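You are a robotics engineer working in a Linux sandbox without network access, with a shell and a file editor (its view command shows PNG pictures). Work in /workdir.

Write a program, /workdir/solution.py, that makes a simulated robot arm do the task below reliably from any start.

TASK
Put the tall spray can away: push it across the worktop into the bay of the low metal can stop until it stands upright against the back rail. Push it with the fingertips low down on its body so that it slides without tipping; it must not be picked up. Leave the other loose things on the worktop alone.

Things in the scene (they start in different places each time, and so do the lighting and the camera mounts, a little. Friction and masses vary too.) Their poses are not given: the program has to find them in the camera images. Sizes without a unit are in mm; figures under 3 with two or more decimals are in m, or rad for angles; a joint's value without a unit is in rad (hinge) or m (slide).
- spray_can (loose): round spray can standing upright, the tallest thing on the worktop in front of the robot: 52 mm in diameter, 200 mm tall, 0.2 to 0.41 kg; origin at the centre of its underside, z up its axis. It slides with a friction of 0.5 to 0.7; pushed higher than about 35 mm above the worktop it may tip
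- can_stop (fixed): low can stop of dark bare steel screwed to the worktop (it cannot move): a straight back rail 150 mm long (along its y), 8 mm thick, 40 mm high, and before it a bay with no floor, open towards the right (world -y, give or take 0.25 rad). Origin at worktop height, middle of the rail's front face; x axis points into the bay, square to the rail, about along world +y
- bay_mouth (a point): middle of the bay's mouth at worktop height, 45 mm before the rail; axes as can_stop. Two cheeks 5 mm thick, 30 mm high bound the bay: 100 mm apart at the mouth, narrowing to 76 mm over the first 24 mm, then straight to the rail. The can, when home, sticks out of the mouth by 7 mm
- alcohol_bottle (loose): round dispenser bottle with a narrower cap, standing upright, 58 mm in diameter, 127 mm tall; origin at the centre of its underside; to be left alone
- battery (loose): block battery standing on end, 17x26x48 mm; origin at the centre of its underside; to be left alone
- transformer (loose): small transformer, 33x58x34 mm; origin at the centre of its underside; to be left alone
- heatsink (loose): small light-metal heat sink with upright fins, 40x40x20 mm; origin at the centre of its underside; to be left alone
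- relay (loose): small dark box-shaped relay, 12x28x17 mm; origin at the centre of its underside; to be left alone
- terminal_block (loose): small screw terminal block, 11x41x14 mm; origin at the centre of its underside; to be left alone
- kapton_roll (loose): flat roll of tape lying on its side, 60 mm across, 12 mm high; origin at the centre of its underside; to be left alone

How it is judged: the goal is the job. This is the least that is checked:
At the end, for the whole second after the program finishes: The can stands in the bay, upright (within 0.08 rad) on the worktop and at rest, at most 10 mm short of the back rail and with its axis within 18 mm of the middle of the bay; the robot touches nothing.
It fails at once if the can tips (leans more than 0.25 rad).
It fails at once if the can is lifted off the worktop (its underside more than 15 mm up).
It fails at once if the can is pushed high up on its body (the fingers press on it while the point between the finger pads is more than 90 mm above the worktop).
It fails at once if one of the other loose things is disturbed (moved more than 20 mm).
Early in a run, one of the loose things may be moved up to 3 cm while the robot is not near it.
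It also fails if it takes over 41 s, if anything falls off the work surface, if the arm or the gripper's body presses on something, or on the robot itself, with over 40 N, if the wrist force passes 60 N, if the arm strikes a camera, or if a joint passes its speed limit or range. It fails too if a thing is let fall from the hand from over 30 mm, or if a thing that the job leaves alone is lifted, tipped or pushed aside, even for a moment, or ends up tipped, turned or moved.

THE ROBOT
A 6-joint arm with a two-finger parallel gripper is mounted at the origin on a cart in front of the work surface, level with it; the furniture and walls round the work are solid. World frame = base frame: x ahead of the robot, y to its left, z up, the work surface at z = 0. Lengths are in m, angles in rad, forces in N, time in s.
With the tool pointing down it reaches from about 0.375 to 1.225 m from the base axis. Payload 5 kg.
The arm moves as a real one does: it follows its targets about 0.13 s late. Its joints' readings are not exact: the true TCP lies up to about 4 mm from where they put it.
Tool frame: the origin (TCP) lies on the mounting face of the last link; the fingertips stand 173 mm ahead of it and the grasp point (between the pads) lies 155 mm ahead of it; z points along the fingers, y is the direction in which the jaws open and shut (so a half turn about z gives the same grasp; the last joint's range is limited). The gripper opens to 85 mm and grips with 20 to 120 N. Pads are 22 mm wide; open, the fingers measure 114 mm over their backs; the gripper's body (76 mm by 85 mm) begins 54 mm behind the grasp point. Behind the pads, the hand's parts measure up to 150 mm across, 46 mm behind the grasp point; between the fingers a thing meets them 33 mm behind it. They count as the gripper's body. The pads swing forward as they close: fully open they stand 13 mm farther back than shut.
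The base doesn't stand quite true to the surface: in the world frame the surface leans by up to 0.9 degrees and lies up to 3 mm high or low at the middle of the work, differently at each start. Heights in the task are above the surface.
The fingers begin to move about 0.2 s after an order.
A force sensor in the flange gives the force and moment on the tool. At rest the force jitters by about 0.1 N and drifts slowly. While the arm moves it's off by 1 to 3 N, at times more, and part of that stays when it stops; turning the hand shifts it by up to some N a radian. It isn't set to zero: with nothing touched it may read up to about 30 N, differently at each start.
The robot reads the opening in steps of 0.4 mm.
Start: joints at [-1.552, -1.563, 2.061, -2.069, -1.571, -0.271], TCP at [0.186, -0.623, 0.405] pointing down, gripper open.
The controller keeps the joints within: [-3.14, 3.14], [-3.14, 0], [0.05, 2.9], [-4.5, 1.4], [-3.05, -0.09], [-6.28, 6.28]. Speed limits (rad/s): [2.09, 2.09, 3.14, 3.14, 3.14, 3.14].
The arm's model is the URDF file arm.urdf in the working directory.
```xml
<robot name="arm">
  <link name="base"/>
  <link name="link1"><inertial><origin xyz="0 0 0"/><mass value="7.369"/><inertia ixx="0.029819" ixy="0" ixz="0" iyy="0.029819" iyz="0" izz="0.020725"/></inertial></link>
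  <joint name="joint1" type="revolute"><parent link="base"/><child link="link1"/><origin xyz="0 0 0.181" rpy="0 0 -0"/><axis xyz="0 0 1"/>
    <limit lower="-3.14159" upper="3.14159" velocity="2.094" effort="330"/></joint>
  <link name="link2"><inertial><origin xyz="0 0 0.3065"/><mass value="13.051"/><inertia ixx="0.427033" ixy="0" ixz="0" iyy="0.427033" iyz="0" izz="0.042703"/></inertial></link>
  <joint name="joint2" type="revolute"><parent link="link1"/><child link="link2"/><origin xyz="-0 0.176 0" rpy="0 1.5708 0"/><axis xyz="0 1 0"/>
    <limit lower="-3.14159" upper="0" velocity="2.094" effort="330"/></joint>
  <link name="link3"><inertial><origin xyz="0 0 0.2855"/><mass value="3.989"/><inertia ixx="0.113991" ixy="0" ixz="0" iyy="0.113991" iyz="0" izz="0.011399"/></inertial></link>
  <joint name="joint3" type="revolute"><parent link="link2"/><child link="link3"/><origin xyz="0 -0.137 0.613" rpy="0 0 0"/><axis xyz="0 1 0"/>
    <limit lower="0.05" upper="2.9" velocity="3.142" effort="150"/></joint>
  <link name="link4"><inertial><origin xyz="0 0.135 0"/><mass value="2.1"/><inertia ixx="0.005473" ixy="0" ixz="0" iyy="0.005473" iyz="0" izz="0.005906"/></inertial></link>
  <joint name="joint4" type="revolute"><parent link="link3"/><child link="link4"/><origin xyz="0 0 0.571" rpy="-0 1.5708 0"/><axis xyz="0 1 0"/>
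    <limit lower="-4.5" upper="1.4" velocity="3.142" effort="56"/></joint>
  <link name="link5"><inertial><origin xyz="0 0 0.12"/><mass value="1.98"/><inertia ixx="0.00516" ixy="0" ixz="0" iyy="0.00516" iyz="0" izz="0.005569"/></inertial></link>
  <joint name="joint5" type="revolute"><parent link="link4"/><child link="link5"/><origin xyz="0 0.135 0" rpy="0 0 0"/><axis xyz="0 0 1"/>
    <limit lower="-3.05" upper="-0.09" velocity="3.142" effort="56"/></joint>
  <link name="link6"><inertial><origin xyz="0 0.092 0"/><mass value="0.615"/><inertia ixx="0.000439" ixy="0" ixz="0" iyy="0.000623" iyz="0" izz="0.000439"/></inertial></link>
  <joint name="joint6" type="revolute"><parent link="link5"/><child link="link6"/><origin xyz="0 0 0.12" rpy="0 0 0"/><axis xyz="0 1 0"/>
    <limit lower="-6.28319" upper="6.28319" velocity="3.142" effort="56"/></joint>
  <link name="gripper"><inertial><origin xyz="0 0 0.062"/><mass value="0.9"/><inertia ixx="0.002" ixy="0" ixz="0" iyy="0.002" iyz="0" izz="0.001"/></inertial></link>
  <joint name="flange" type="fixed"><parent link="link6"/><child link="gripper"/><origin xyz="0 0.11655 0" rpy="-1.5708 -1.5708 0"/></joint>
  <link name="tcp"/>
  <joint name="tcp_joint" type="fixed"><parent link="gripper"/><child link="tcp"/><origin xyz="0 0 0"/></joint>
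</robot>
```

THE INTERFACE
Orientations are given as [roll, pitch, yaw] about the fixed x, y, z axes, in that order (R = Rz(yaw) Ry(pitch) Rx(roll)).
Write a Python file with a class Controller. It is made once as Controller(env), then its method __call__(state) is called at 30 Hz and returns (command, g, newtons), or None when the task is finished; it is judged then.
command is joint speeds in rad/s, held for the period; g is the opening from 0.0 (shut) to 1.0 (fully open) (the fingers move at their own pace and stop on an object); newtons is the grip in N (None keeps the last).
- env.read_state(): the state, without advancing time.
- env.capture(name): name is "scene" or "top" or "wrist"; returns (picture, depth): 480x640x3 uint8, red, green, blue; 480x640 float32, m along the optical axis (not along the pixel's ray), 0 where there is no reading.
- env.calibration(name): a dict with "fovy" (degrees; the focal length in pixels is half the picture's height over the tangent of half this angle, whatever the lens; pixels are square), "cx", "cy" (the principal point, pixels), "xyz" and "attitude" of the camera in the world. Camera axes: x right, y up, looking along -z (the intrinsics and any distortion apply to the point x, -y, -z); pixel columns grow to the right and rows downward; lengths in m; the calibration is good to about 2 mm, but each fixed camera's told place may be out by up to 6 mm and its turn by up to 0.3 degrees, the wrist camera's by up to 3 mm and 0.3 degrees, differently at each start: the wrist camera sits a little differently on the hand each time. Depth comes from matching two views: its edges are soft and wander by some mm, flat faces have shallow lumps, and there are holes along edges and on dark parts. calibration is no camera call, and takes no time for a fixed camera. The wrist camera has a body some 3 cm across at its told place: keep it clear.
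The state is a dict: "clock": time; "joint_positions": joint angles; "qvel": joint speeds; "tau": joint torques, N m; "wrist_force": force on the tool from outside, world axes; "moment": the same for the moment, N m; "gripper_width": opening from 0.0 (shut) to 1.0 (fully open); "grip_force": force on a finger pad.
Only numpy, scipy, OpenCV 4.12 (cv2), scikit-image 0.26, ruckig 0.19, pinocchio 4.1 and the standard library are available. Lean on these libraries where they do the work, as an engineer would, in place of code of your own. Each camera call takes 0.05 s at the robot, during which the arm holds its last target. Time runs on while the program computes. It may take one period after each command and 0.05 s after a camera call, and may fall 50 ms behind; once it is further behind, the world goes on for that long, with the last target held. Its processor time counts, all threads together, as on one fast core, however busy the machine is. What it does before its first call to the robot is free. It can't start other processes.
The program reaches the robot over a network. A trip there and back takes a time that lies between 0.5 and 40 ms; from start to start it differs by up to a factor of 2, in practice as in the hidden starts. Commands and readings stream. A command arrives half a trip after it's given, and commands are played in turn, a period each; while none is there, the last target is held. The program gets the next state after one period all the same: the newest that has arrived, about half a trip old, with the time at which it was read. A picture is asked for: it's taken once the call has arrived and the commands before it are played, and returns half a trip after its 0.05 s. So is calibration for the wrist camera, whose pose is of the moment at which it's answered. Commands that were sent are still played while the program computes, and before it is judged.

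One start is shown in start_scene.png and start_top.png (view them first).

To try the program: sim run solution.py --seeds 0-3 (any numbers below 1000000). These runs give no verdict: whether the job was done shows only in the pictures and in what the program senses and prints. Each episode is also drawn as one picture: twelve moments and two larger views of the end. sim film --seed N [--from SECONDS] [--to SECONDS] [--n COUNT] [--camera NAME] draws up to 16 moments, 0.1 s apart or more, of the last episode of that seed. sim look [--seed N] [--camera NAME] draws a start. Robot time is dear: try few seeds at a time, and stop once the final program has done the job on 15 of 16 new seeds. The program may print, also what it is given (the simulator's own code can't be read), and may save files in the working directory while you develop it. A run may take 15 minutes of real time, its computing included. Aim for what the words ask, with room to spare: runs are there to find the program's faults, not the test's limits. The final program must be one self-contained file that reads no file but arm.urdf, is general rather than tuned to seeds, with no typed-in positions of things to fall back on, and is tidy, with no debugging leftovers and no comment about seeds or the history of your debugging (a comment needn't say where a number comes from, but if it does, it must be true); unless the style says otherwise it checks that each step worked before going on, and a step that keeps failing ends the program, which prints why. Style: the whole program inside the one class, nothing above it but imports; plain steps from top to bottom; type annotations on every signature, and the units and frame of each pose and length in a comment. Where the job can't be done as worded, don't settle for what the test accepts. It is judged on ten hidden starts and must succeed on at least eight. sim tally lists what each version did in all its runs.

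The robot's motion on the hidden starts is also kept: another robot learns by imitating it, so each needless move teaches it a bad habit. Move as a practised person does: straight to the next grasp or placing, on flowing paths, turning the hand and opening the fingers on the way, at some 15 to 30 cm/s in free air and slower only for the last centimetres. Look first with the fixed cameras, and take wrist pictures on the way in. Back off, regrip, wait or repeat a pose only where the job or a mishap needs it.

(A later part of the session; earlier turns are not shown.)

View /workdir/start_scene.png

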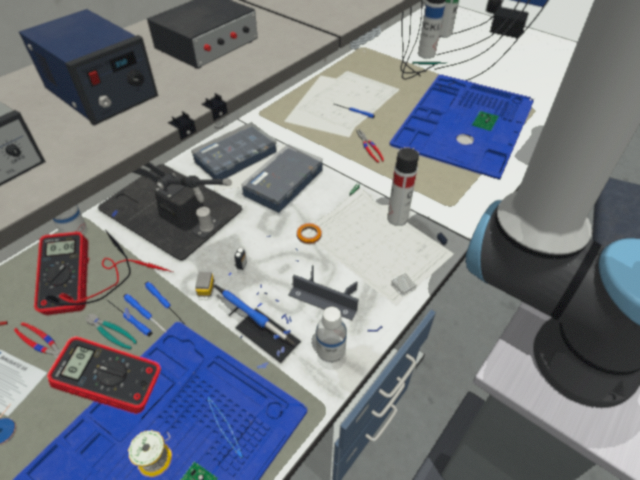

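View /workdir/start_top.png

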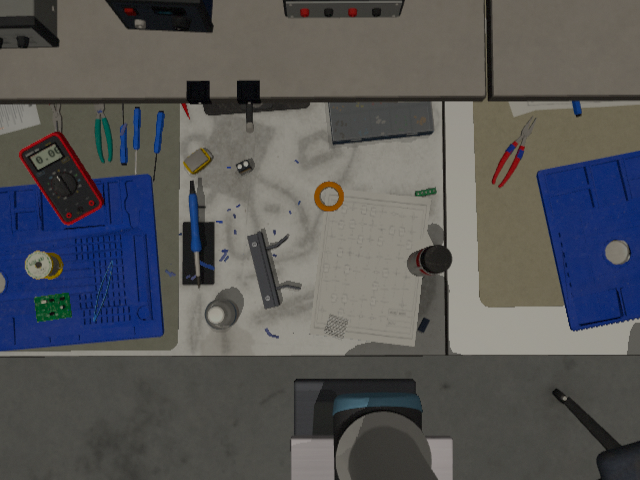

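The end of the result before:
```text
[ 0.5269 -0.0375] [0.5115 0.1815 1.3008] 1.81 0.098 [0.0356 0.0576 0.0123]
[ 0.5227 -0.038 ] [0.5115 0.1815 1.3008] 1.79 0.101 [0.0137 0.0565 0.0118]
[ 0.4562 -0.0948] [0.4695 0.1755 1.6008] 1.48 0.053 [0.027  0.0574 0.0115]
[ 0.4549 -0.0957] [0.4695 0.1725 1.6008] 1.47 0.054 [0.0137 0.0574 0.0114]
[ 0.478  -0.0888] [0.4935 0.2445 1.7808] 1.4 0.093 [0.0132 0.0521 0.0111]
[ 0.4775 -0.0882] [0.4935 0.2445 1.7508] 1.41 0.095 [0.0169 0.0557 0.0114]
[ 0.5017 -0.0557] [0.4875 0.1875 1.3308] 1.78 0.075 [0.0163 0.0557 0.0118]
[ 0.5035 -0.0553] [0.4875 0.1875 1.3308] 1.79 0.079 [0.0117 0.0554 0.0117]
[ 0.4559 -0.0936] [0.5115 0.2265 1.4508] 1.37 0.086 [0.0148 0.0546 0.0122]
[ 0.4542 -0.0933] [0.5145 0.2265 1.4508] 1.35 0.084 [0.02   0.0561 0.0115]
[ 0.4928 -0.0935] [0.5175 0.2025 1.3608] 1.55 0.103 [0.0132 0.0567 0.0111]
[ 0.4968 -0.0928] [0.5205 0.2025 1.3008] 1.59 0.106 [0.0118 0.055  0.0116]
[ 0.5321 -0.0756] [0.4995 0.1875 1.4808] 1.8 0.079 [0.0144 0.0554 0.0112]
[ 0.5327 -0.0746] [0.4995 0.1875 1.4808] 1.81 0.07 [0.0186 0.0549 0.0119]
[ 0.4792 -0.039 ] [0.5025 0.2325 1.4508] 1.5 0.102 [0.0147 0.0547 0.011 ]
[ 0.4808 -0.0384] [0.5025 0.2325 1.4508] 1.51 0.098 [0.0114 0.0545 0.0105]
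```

```bash
cd /workdir; cat > dev/tail.py <<'E'


import pickle, time
np.set_printoptions(precision=4,suppress=True,linewidth=200)
Base=Controller
class Spy:
    def __init__(s,env): s.e=env; s.pics=[]
    def read_state(s): return s.e.read_state()
    def calibration(s,n): return s.e.calibration(n)
    def capture(s,n):
        a=s.e.read_state(); r=s.e.capture(n); b=s.e.read_state(); s.pics.append((n,r,a,b)); return r
class Controller(Base):
    def __init__(s,env):
        s.log=[]; s.name=None; super().__init__(Spy(env))
    def __call__(s,st):
        r=super().__call__(st); s.log.append((st,s.pose.copy()))
        if r is None:
            s.env.capture('top'); s.env.capture('scene')
            pickle.dump((s.log,s.env.pics,s.top_lens,s.wrist_lens,s.mount.homogeneous),open(f'/workdir/data/r_{s.name}.pkl','wb'))
        return r
    def find_can(s,p):
        r=super().find_can(p); s.name=f'{r[0]:.3f}_{r[1]:.3f}'; print('top can',r,s.name); return r
    def find_stop(s,p):
        r=super().find_stop(p); print('top stop',r); return r
    def wrist_view(s):
        r=super().wrist_view(); _,_,a,b=s.env.pics[-1]; s.sn=r[1]; print(' view',a['clock'],round(b['clock']-a['clock'],3),'surf',round(s.surface@[.5,.05,1],4),end=' '); return r
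    def fit_can(s,p,g):
        r=super().fit_can(p,g); print('can',r[0],'lean',round(r[1],3),'vs seat',(r[0]-s.sn)@s.turn(s.pose[3])); return r
    def fit_stop(s,p,g,c):
        r=super().fit_stop(p,g,c); print('   stop',r,'shift',r-g); return r
    def clear_track(s,can,stop,o):
        r=super().clear_track(can,stop,o); d=r[1]-r[0]; print('   room',cdist(r,o).min().round(3),'swerve',(np.arctan2(d[1],d[0])-s.pose[3]).round(2)); return r
    def slide(s,track,until,*a,**k):
        r=yield from super().slide(track,until,*a,**k)
        print('   slide',r,s.state['clock'],'past end',(s.seat(s.pose)-track[-1])@s.turn(s.pose[3]),s.force_change().round(1),round(s.pose[3],3)); return r
E
cat solution.py dev/tail.py > dev/t.py; sim run dev/t.py --seeds 0-1
```

```text
seed 0: ran (10.67 s, 0.08 s of it while the program computed)
  peaks (forces smoothed over 0.04 s; joint_speed as a share of its limit): {'wrist_N': 6.53, 'joint_speed': 0.46}
  printed:
    top can [ 0.5269 -0.0375] 0.527_-0.037
    top stop [0.5115 0.1815 1.3008]
     view 3.375 0.05 surf 0.0032 can [ 0.5227 -0.043 ] lean 0.015 vs seat [0.1213 0.0049]
     view 4.4917 0.05 surf 0.0034 can [ 0.5265 -0.0595] lean 0.014 vs seat [0.0042 0.    ]
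       room 0.085 swerve 0.0
       slide False 6.2667 past end [-0.0799  0.0126] [-1.2 -0.3 -0.3] 1.685
     view 6.2667 0.05 surf 0.0034 can [0.5054 0.0572] lean 0.017 vs seat [-0.0055 -0.0018]
       stop [0.5049 0.1763 1.3102] shift [-0.0066 -0.0052  0.0094]
       slide True 8.3167 past end [ 0.0043 -0.0004] [-1.8 -4.8  0.4] 1.414
     view 9.2167 0.05 surf 0.0031 can [0.4968 0.1531] lean 0.013 vs seat [ 0.0604 -0.0009]
       stop [0.5031 0.1778 1.3385] shift [-0.0019  0.0015  0.0283]
    The can is -0.6 mm short of the rail and 0.4 mm off the middle of the bay.
    The can is put away.
seed 1: ran (10.88 s, 0.1 s of it while the program computed)
  peaks (forces smoothed over 0.04 s; joint_speed as a share of its limit): {'wrist_N': 6.4, 'joint_speed': 0.54}
  printed:
    top can [ 0.478  -0.0888] 0.478_-0.089
    top stop [0.4935 0.2445 1.7808]
     view 2.85 0.058 surf 0.0017 can [ 0.5011 -0.1063] lean 0.011 vs seat [ 0.1116 -0.026 ]
     view 3.9417 0.05 surf 0.0015 can [ 0.5024 -0.1065] lean 0.008 vs seat [ 0.0208 -0.0021]
       room 0.091 swerve 0.0
       slide False 6.8083 past end [-0.0828 -0.0061] [ 0.2  0.5 -1. ] 1.616
     view 6.8083 0.05 surf 0.0005 can [0.5081 0.1187] lean 0.007 vs seat [-0.0047  0.0015]
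       stop [0.4943 0.2331 1.8026] shift [ 0.0008 -0.0114  0.0218]
       slide True 8.525 past end [0.0023 0.0001] [ 0.6 -5.   0.9] 1.759
     view 9.425 0.058 surf 0.0007 can [0.5006 0.2076] lean 0.011 vs seat [0.0611 0.002 ]
       stop [0.4951 0.2328 1.8   ] shift [ 0.0009 -0.0003 -0.0026]
    The can is -0.2 mm short of the rail and 0.5 mm off the middle of the bay.
    The can is put away.
seed 0 drawn, picture: /workdir/pics/film_12_0.png
seed 1 drawn, picture: /workdir/pics/film_12_1.png
2 run
```

View /workdir/pics/film_12_0.png

```bash
cd /workdir; cat > dev/l.py <<'E'
import sys,pickle,numpy as np,pinocchio as pin
np.set_printoptions(precision=4,suppress=True,linewidth=200)
m=pin.buildModelFromUrdf('arm.urdf'); D=m.createData(); fid=m.getFrameId('tcp')
def fk(q): pin.framesForwardKinematics(m,D,q); return D.oMf[fid].copy()
log=pickle.load(open(sys.argv[1],'rb'))[0]
for i,(st,p) in enumerate(log):
    if float(sys.argv[2])<st['clock']<float(sys.argv[3]) and i%int(sys.argv[4])==0:
        T=fk(st['joint_positions']); J=pin.computeFrameJacobian(m,D,st['joint_positions'],fid); v=J@st['qvel']
        print(round(st['clock'],3),p[:4],T.act(np.array([.011,0,.171])),'v',np.linalg.norm(v[:3]+np.cross(v[3:],[.011,0,.171])).round(3),np.linalg.norm(v[:3]).round(3),st['wrist_force'].round(1),round(st['gripper_width']*85,1))
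E
python dev/l.py data/r_0.527_-0.037.pkl 0 10 3
```

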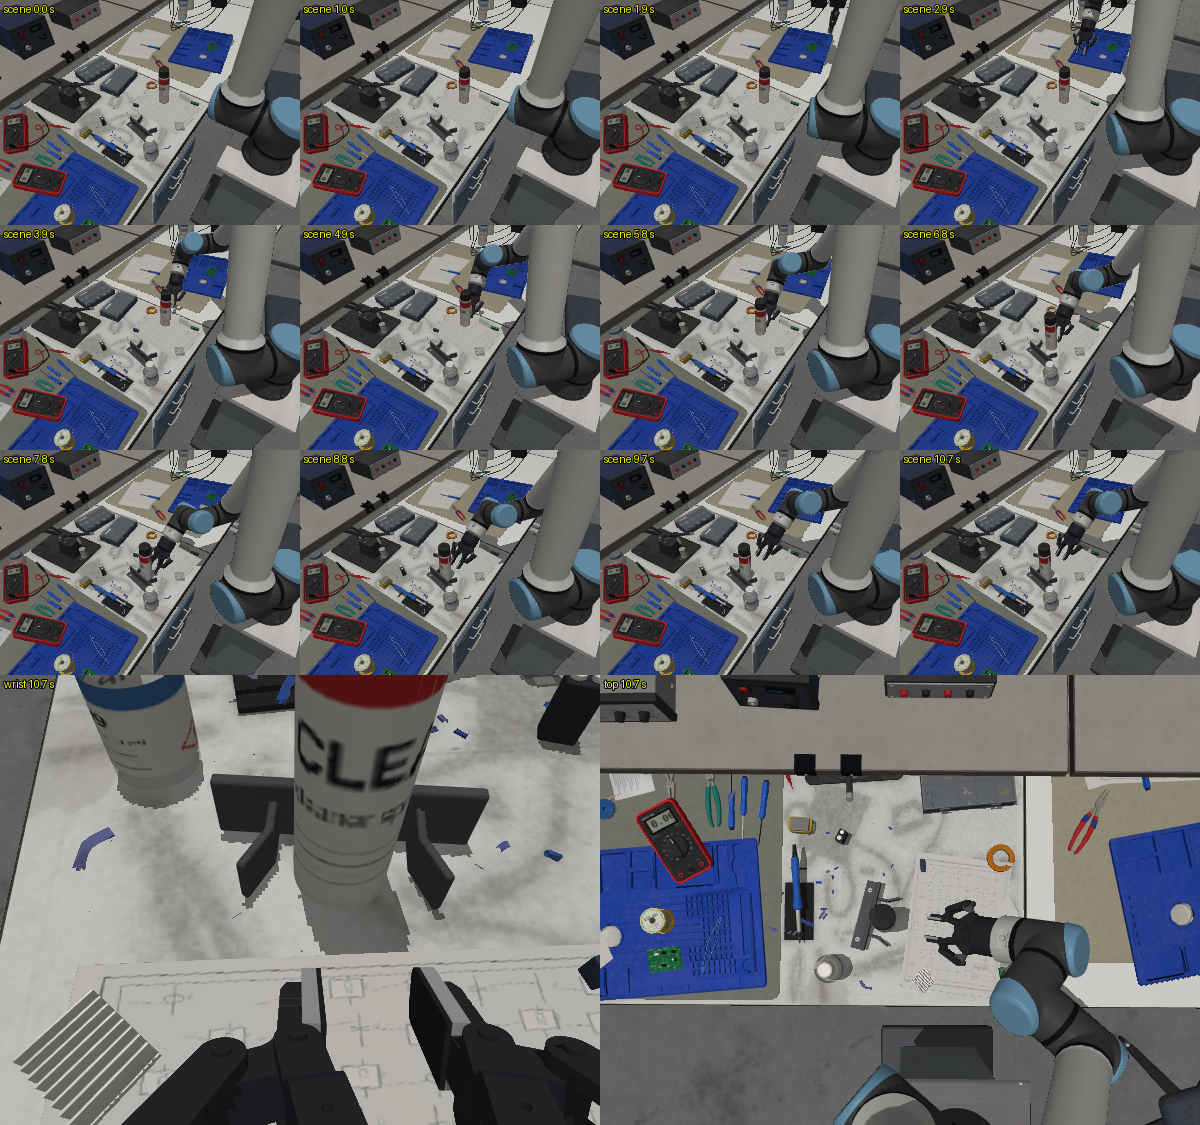

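```text
0.242 [ 0.1891 -0.6332  0.2337  1.813 ] [ 0.1889 -0.6335  0.2337] v 0.0 0.0 [ 2.9  5.4 -9. ] 85.2
0.342 [ 0.1903 -0.6324  0.2337  1.813 ] [ 0.1891 -0.6333  0.2337] v 0.005 0.004 [ 2.6  5.4 -8.9] 85.2
0.442 [ 0.1927 -0.6306  0.2337  1.813 ] [ 0.1898 -0.6327  0.2337] v 0.015 0.013 [ 2.4  5.1 -8.9] 72.8
0.542 [ 0.1968 -0.6274  0.2337  1.813 ] [ 0.1916 -0.6314  0.2337] v 0.031 0.026 [ 2.1  5.3 -9.8] 58.7
0.642 [ 0.2029 -0.6226  0.2336  1.813 ] [ 0.1949 -0.6288  0.2337] v 0.053 0.045 [ 2.   5.9 -8.7] 43.8
0.742 [ 0.2112 -0.6161  0.2334  1.813 ] [ 0.2001 -0.6249  0.2336] v 0.078 0.066 [ 0.9  5.1 -9.3] 32.2
0.842 [ 0.2217 -0.6079  0.2331  1.813 ] [ 0.2072 -0.6193  0.2335] v 0.105 0.089 [ 1.5  4.8 -8.9] 32.2
0.942 [ 0.2343 -0.5977  0.2327  1.813 ] [ 0.2166 -0.612   0.2332] v 0.133 0.114 [ 0.7  4.3 -9.4] 32.2
1.042 [ 0.2491 -0.5857  0.2321  1.813 ] [ 0.2281 -0.6028  0.2329] v 0.161 0.138 [ 0.9  5.9 -8. ] 32.2
1.142 [ 0.2658 -0.5719  0.2312  1.813 ] [ 0.2418 -0.5919  0.2323] v 0.189 0.162 [ 0.5  5.8 -8.4] 32.2
1.242 [ 0.2843 -0.5564  0.2301  1.813 ] [ 0.2575 -0.5791  0.2316] v 0.216 0.185 [-1.1  5.9 -8.4] 32.2
1.342 [ 0.3043 -0.5393  0.2287  1.813 ] [ 0.2751 -0.5645  0.2305] v 0.24 0.207 [-1.4  5.3 -9.7] 32.2
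1.442 [ 0.3256 -0.5208  0.2269  1.813 ] [ 0.2943 -0.5483  0.2293] v 0.262 0.227 [-1.3  3.1 -8.2] 32.2
1.542 [ 0.3477 -0.5011  0.2247  1.813 ] [ 0.3149 -0.5306  0.2276] v 0.281 0.246 [-2.4  4.9 -8. ] 32.2
1.642 [ 0.3703 -0.4804  0.222   1.813 ] [ 0.3365 -0.5116  0.2256] v 0.296 0.262 [-1.8  3.3 -5.6] 32.2
1.742 [ 0.3931 -0.4589  0.2189  1.813 ] [ 0.3588 -0.4915  0.2232] v 0.306 0.275 [-2.5  2.9 -7.5] 32.2
1.842 [ 0.4157 -0.4369  0.2153  1.813 ] [ 0.3815 -0.4705  0.2203] v 0.314 0.287 [-2.9  1.6 -8.3] 32.2
1.942 [ 0.4377 -0.4146  0.2111  1.813 ] [ 0.4041 -0.4488  0.217 ] v 0.316 0.294 [-1.6  0.7 -8.7] 32.2
2.042 [ 0.4587 -0.3922  0.2063  1.813 ] [ 0.4264 -0.4267  0.2131] v 0.315 0.297 [-2.   0.3 -8.9] 32.2
2.142 [ 0.4786 -0.3699  0.201   1.813 ] [ 0.4479 -0.4043  0.2086] v 0.31 0.298 [-4.1  0.5 -8.6] 32.2
2.242 [ 0.4968 -0.348   0.195   1.813 ] [ 0.4683 -0.382   0.2036] v 0.302 0.294 [-2.3 -2.1 -9.1] 32.2
2.342 [ 0.5132 -0.3267  0.1884  1.813 ] [ 0.4872 -0.3599  0.198 ] v 0.291 0.286 [ -1.7  -0.7 -10.1] 32.2
2.442 [ 0.5274 -0.3061  0.1813  1.813 ] [ 0.5045 -0.3383  0.1918] v 0.276 0.275 [ -1.9  -1.  -11.7] 32.2
2.542 [ 0.5395 -0.2864  0.1735  1.813 ] [ 0.5198 -0.3173  0.1849] v 0.261 0.261 [ -3.3  -2.6 -10.7] 32.2
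2.642 [ 0.5491 -0.2677  0.1651  1.813 ] [ 0.533  -0.2972  0.1775] v 0.244 0.246 [ -1.   -2.5 -11.6] 32.2
2.742 [ 0.5564 -0.2501  0.1562  1.813 ] [ 0.5439 -0.2779  0.1694] v 0.227 0.23 [ -0.1  -1.3 -13.2] 32.2
2.842 [ 0.5613 -0.2335  0.1467  1.813 ] [ 0.5524 -0.2597  0.1607] v 0.212 0.214 [ -0.3  -2.9 -11.8] 32.2
2.942 [ 0.5639 -0.218   0.1368  1.813 ] [ 0.5584 -0.2425  0.1515] v 0.197 0.199 [  1.1  -1.9 -12.1] 32.2
3.042 [ 0.5646 -0.2035  0.1265  1.813 ] [ 0.5623 -0.2265  0.1419] v 0.186 0.188 [  0.1  -2.4 -11.1] 32.2
3.142 [ 0.5635 -0.1899  0.1159  1.813 ] [ 0.564  -0.2114  0.1318] v 0.178 0.18 [  0.3  -2.7 -12.1] 32.2
3.242 [ 0.5612 -0.1768  0.105   1.813 ] [ 0.5639 -0.1973  0.1213] v 0.173 0.174 [  0.8  -2.9 -12. ] 32.2
3.342 [ 0.5582 -0.1641  0.094   1.813 ] [ 0.5623 -0.1839  0.1106] v 0.171 0.171 [  0.5  -3.4 -12.7] 32.2
3.492 [ 0.5551 -0.1516  0.0831  1.8128] [ 0.5588 -0.1671  0.0966] v 0.11 0.11 [  0.2  -2.2 -12.4] 32.2
3.592 [ 0.5518 -0.1396  0.0724  1.8115] [ 0.5566 -0.1574  0.088 ] v 0.15 0.15 [  0.2  -2.4 -12.2] 32.2
3.692 [ 0.5484 -0.1284  0.0623  1.8089] [ 0.5536 -0.1459  0.0778] v 0.16 0.16 [  0.2  -3.1 -12.3] 32.2
3.792 [ 0.545  -0.1184  0.0532  1.8049] [ 0.5503 -0.1344  0.0676] v 0.152 0.152 [  0.4  -3.1 -12.2] 32.2
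3.892 [ 0.5416 -0.1096  0.0452  1.8   ] [ 0.5468 -0.1239  0.0581] v 0.14 0.14 [  0.7  -2.3 -13.2] 32.2
3.992 [ 0.5385 -0.102   0.0388  1.7949] [ 0.5434 -0.1144  0.0495] v 0.124 0.124 [  0.1  -1.5 -11.9] 32.2
4.092 [ 0.5359 -0.0956  0.0339  1.7902] [ 0.5402 -0.1062  0.0424] v 0.105 0.106 [  0.4  -2.5 -12.5] 32.2
4.192 [ 0.5337 -0.0901  0.0307  1.7866] [ 0.5373 -0.0991  0.0367] v 0.085 0.086 [  0.4  -3.1 -12.6] 32.2
4.292 [ 0.5321 -0.0855  0.029   1.7845] [ 0.5349 -0.0931  0.0327] v 0.067 0.068 [ -0.1  -2.3 -12.7] 32.2
4.392 [ 0.531  -0.0813  0.0285  1.7836] [ 0.533  -0.088   0.0302] v 0.054 0.054 [ -0.3  -2.2 -12.8] 32.2
4.492 [ 0.5307 -0.079   0.0285  1.7836] [ 0.5317 -0.0836  0.029 ] v 0.045 0.045 [  0.2  -2.2 -12.7] 32.2
4.7 [ 0.5298 -0.0751  0.0286  1.784 ] [ 0.5306 -0.0789  0.0285] v 0.011 0.012 [ -0.1  -2.9 -12.3] 32.2
4.8 [ 0.529  -0.0712  0.0286  1.7845] [ 0.5302 -0.0767  0.0286] v 0.032 0.032 [  0.1  -2.8 -12.9] 32.2
4.9 [ 0.5281 -0.0673  0.0287  1.785 ] [ 0.5294 -0.0732  0.0286] v 0.039 0.039 [  0.3  -3.3 -12.3] 32.2
5.0 [ 0.5273 -0.0634  0.0287  1.7854] [ 0.5286 -0.0694  0.0287] v 0.039 0.039 [  0.5  -3.4 -12.3] 32.2
5.1 [ 0.5264 -0.0593  0.0287  1.7857] [ 0.5278 -0.0655  0.0287] v 0.04 0.04 [ -0.3  -3.3 -12.9] 32.2
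5.2 [ 0.525  -0.0532  0.0288  1.7857] [ 0.5269 -0.0615  0.0287] v 0.045 0.045 [  0.2  -4.  -12.9] 32.2
5.3 [ 0.5232 -0.045   0.0288  1.785 ] [ 0.5258 -0.0562  0.0287] v 0.063 0.063 [  1.   -3.6 -12.9] 32.2
5.4 [ 0.5209 -0.0348  0.0289  1.783 ] [ 0.5242 -0.0491  0.0288] v 0.083 0.083 [  0.   -3.1 -13.4] 32.2
5.5 [ 0.5185 -0.024   0.0289  1.7791] [ 0.5222 -0.04    0.0288] v 0.102 0.102 [ -0.3  -3.9 -12.7] 32.2
5.6 [ 0.5162 -0.0133  0.029   1.7731] [ 0.5199 -0.0296  0.0289] v 0.109 0.109 [  0.   -3.1 -12.2] 32.2
5.7 [ 0.5139 -0.0025  0.0291  1.7651] [ 0.5176 -0.019   0.029 ] v 0.11 0.11 [  0.3  -3.4 -12.2] 32.2
5.8 [0.5117 0.0083 0.0291 1.755 ] [ 0.5153 -0.0083  0.029 ] v 0.11 0.11 [  0.6  -3.2 -12.4] 32.2
5.9 [0.5096 0.0191 0.0292 1.7428] [0.513  0.0025 0.0291] v 0.11 0.111 [  0.2  -4.3 -11.7] 32.2
6.0 [0.5076 0.0299 0.0293 1.7285] [0.5109 0.0133 0.0292] v 0.11 0.112 [  1.2  -2.5 -11.9] 32.2
6.1 [0.5058 0.0407 0.0293 1.7118] [0.5088 0.0241 0.0292] v 0.109 0.111 [  0.5  -2.4 -12. ] 32.2
6.2 [0.5041 0.0516 0.0294 1.6924] [0.5069 0.0349 0.0293] v 0.11 0.113 [  0.1  -3.3 -12. ] 32.2
6.35 [0.5023 0.0625 0.0294 1.6791] [0.5043 0.0502 0.0293] v 0.075 0.077 [ -0.5  -2.4 -11.8] 32.2
6.45 [0.5006 0.0733 0.0295 1.6799] [0.5031 0.058  0.0294] v 0.09 0.092 [ -0.1  -3.1 -12.5] 32.2
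6.55 [0.4989 0.0842 0.0296 1.6802] [0.5015 0.0678 0.0295] v 0.105 0.105 [ -1.1  -3.8 -12.6] 32.2
6.65 [0.4972 0.0951 0.0296 1.6699] [0.4999 0.0785 0.0295] v 0.109 0.109 [  0.7  -3.3 -12.6] 32.2
6.75 [0.4956 0.1056 0.0297 1.6416] [0.4983 0.0892 0.0296] v 0.109 0.111 [  0.3  -3.1 -12. ] 32.2
6.85 [0.4943 0.1145 0.0297 1.5976] [0.4967 0.0999 0.0296] v 0.103 0.113 [  1.1  -2.9 -11.4] 32.2
6.95 [0.4934 0.1218 0.0298 1.5495] [0.4953 0.1095 0.0296] v 0.09 0.112 [ -0.5  -2.8 -11.4] 32.2
7.05 [0.4929 0.1274 0.0298 1.5069] [0.4941 0.1176 0.0296] v 0.075 0.103 [ -0.4  -3.2 -11.2] 32.2
7.15 [0.4928 0.1313 0.0298 1.4747] [0.4933 0.1241 0.0296] v 0.058 0.086 [ -0.4  -2.1 -11.1] 32.2
7.25 [0.4927 0.1332 0.0299 1.4539] [0.4929 0.1289 0.0297] v 0.039 0.063 [ -1.   -2.2 -12.9] 32.2
7.35 [0.4926 0.134  0.0299 1.4428] [0.4927 0.1319 0.0297] v 0.02 0.038 [ -0.4  -2.2 -11.9] 32.2
7.45 [0.4927 0.1347 0.0299 1.4365] [0.4926 0.1334 0.0298] v 0.011 0.022 [ -0.8  -2.3 -12.6] 32.2
7.55 [0.4927 0.1354 0.0299 1.4323] [0.4927 0.1342 0.0298] v 0.009 0.015 [ -0.5  -2.1 -12.6] 32.2
7.65 [0.4928 0.136  0.0299 1.4291] [0.4927 0.135  0.0299] v 0.006 0.009 [ -0.7  -2.4 -12.7] 32.2
7.75 [0.493  0.1367 0.0299 1.4263] [0.4928 0.1357 0.0299] v 0.007 0.008 [ -0.9  -2.  -12.9] 32.2
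7.85 [0.4931 0.1374 0.0299 1.4237] [0.4929 0.1363 0.0299] v 0.007 0.008 [ -0.6  -2.2 -12.8] 32.2
7.95 [0.4932 0.1381 0.0299 1.4213] [0.493  0.137  0.0299] v 0.007 0.008 [ -0.7  -2.1 -12.7] 32.2
8.05 [0.4933 0.1388 0.0299 1.4189] [0.4931 0.1377 0.0299] v 0.006 0.007 [ -0.7  -1.9 -13. ] 32.2
8.15 [0.4934 0.1395 0.0299 1.4166] [0.4933 0.1384 0.0299] v 0.007 0.008 [ -0.9  -2.1 -12.6] 32.2
8.25 [0.4936 0.1402 0.0299 1.4144] [0.4934 0.1391 0.0299] v 0.007 0.007 [ -1.1  -3.2 -12.3] 32.2
8.35 [0.4933 0.1382 0.0301 1.4137] [0.4936 0.1396 0.0299] v 0.003 0.004 [ -3.6  -9.2 -11.6] 32.2
8.45 [0.4924 0.133  0.0318 1.4137] [0.4934 0.1388 0.03  ] v 0.02 0.021 [ -1.3  -1.2 -12.3] 32.2
8.55 [0.4911 0.1242 0.0362 1.4137] [0.4927 0.1352 0.0311] v 0.057 0.057 [ -0.7  -1.  -13.1] 32.2
8.65 [0.4892 0.1125 0.0431 1.4137] [0.4916 0.1283 0.0342] v 0.097 0.097 [ -0.7  -2.2 -13.5] 32.2
8.75 [0.4871 0.0995 0.0513 1.4137] [0.4901 0.1182 0.0398] v 0.133 0.133 [  0.1  -0.7 -12.8] 32.2
8.85 [0.4852 0.0873 0.0592 1.4137] [0.4883 0.1061 0.0471] v 0.149 0.149 [ -1.5  -1.  -13.4] 32.2
8.95 [0.4837 0.078  0.0654 1.4137] [0.4865 0.0937 0.0549] v 0.141 0.141 [ -2.3  -2.5 -12.8] 32.2
9.05 [0.4829 0.0728 0.0689 1.4137] [0.4848 0.0832 0.0618] v 0.109 0.109 [ -1.5  -2.6 -12.2] 32.2
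9.15 [0.4827 0.0713 0.0699 1.4137] [0.4837 0.076  0.0666] v 0.064 0.064 [ -0.4  -1.9 -11.9] 32.2
```

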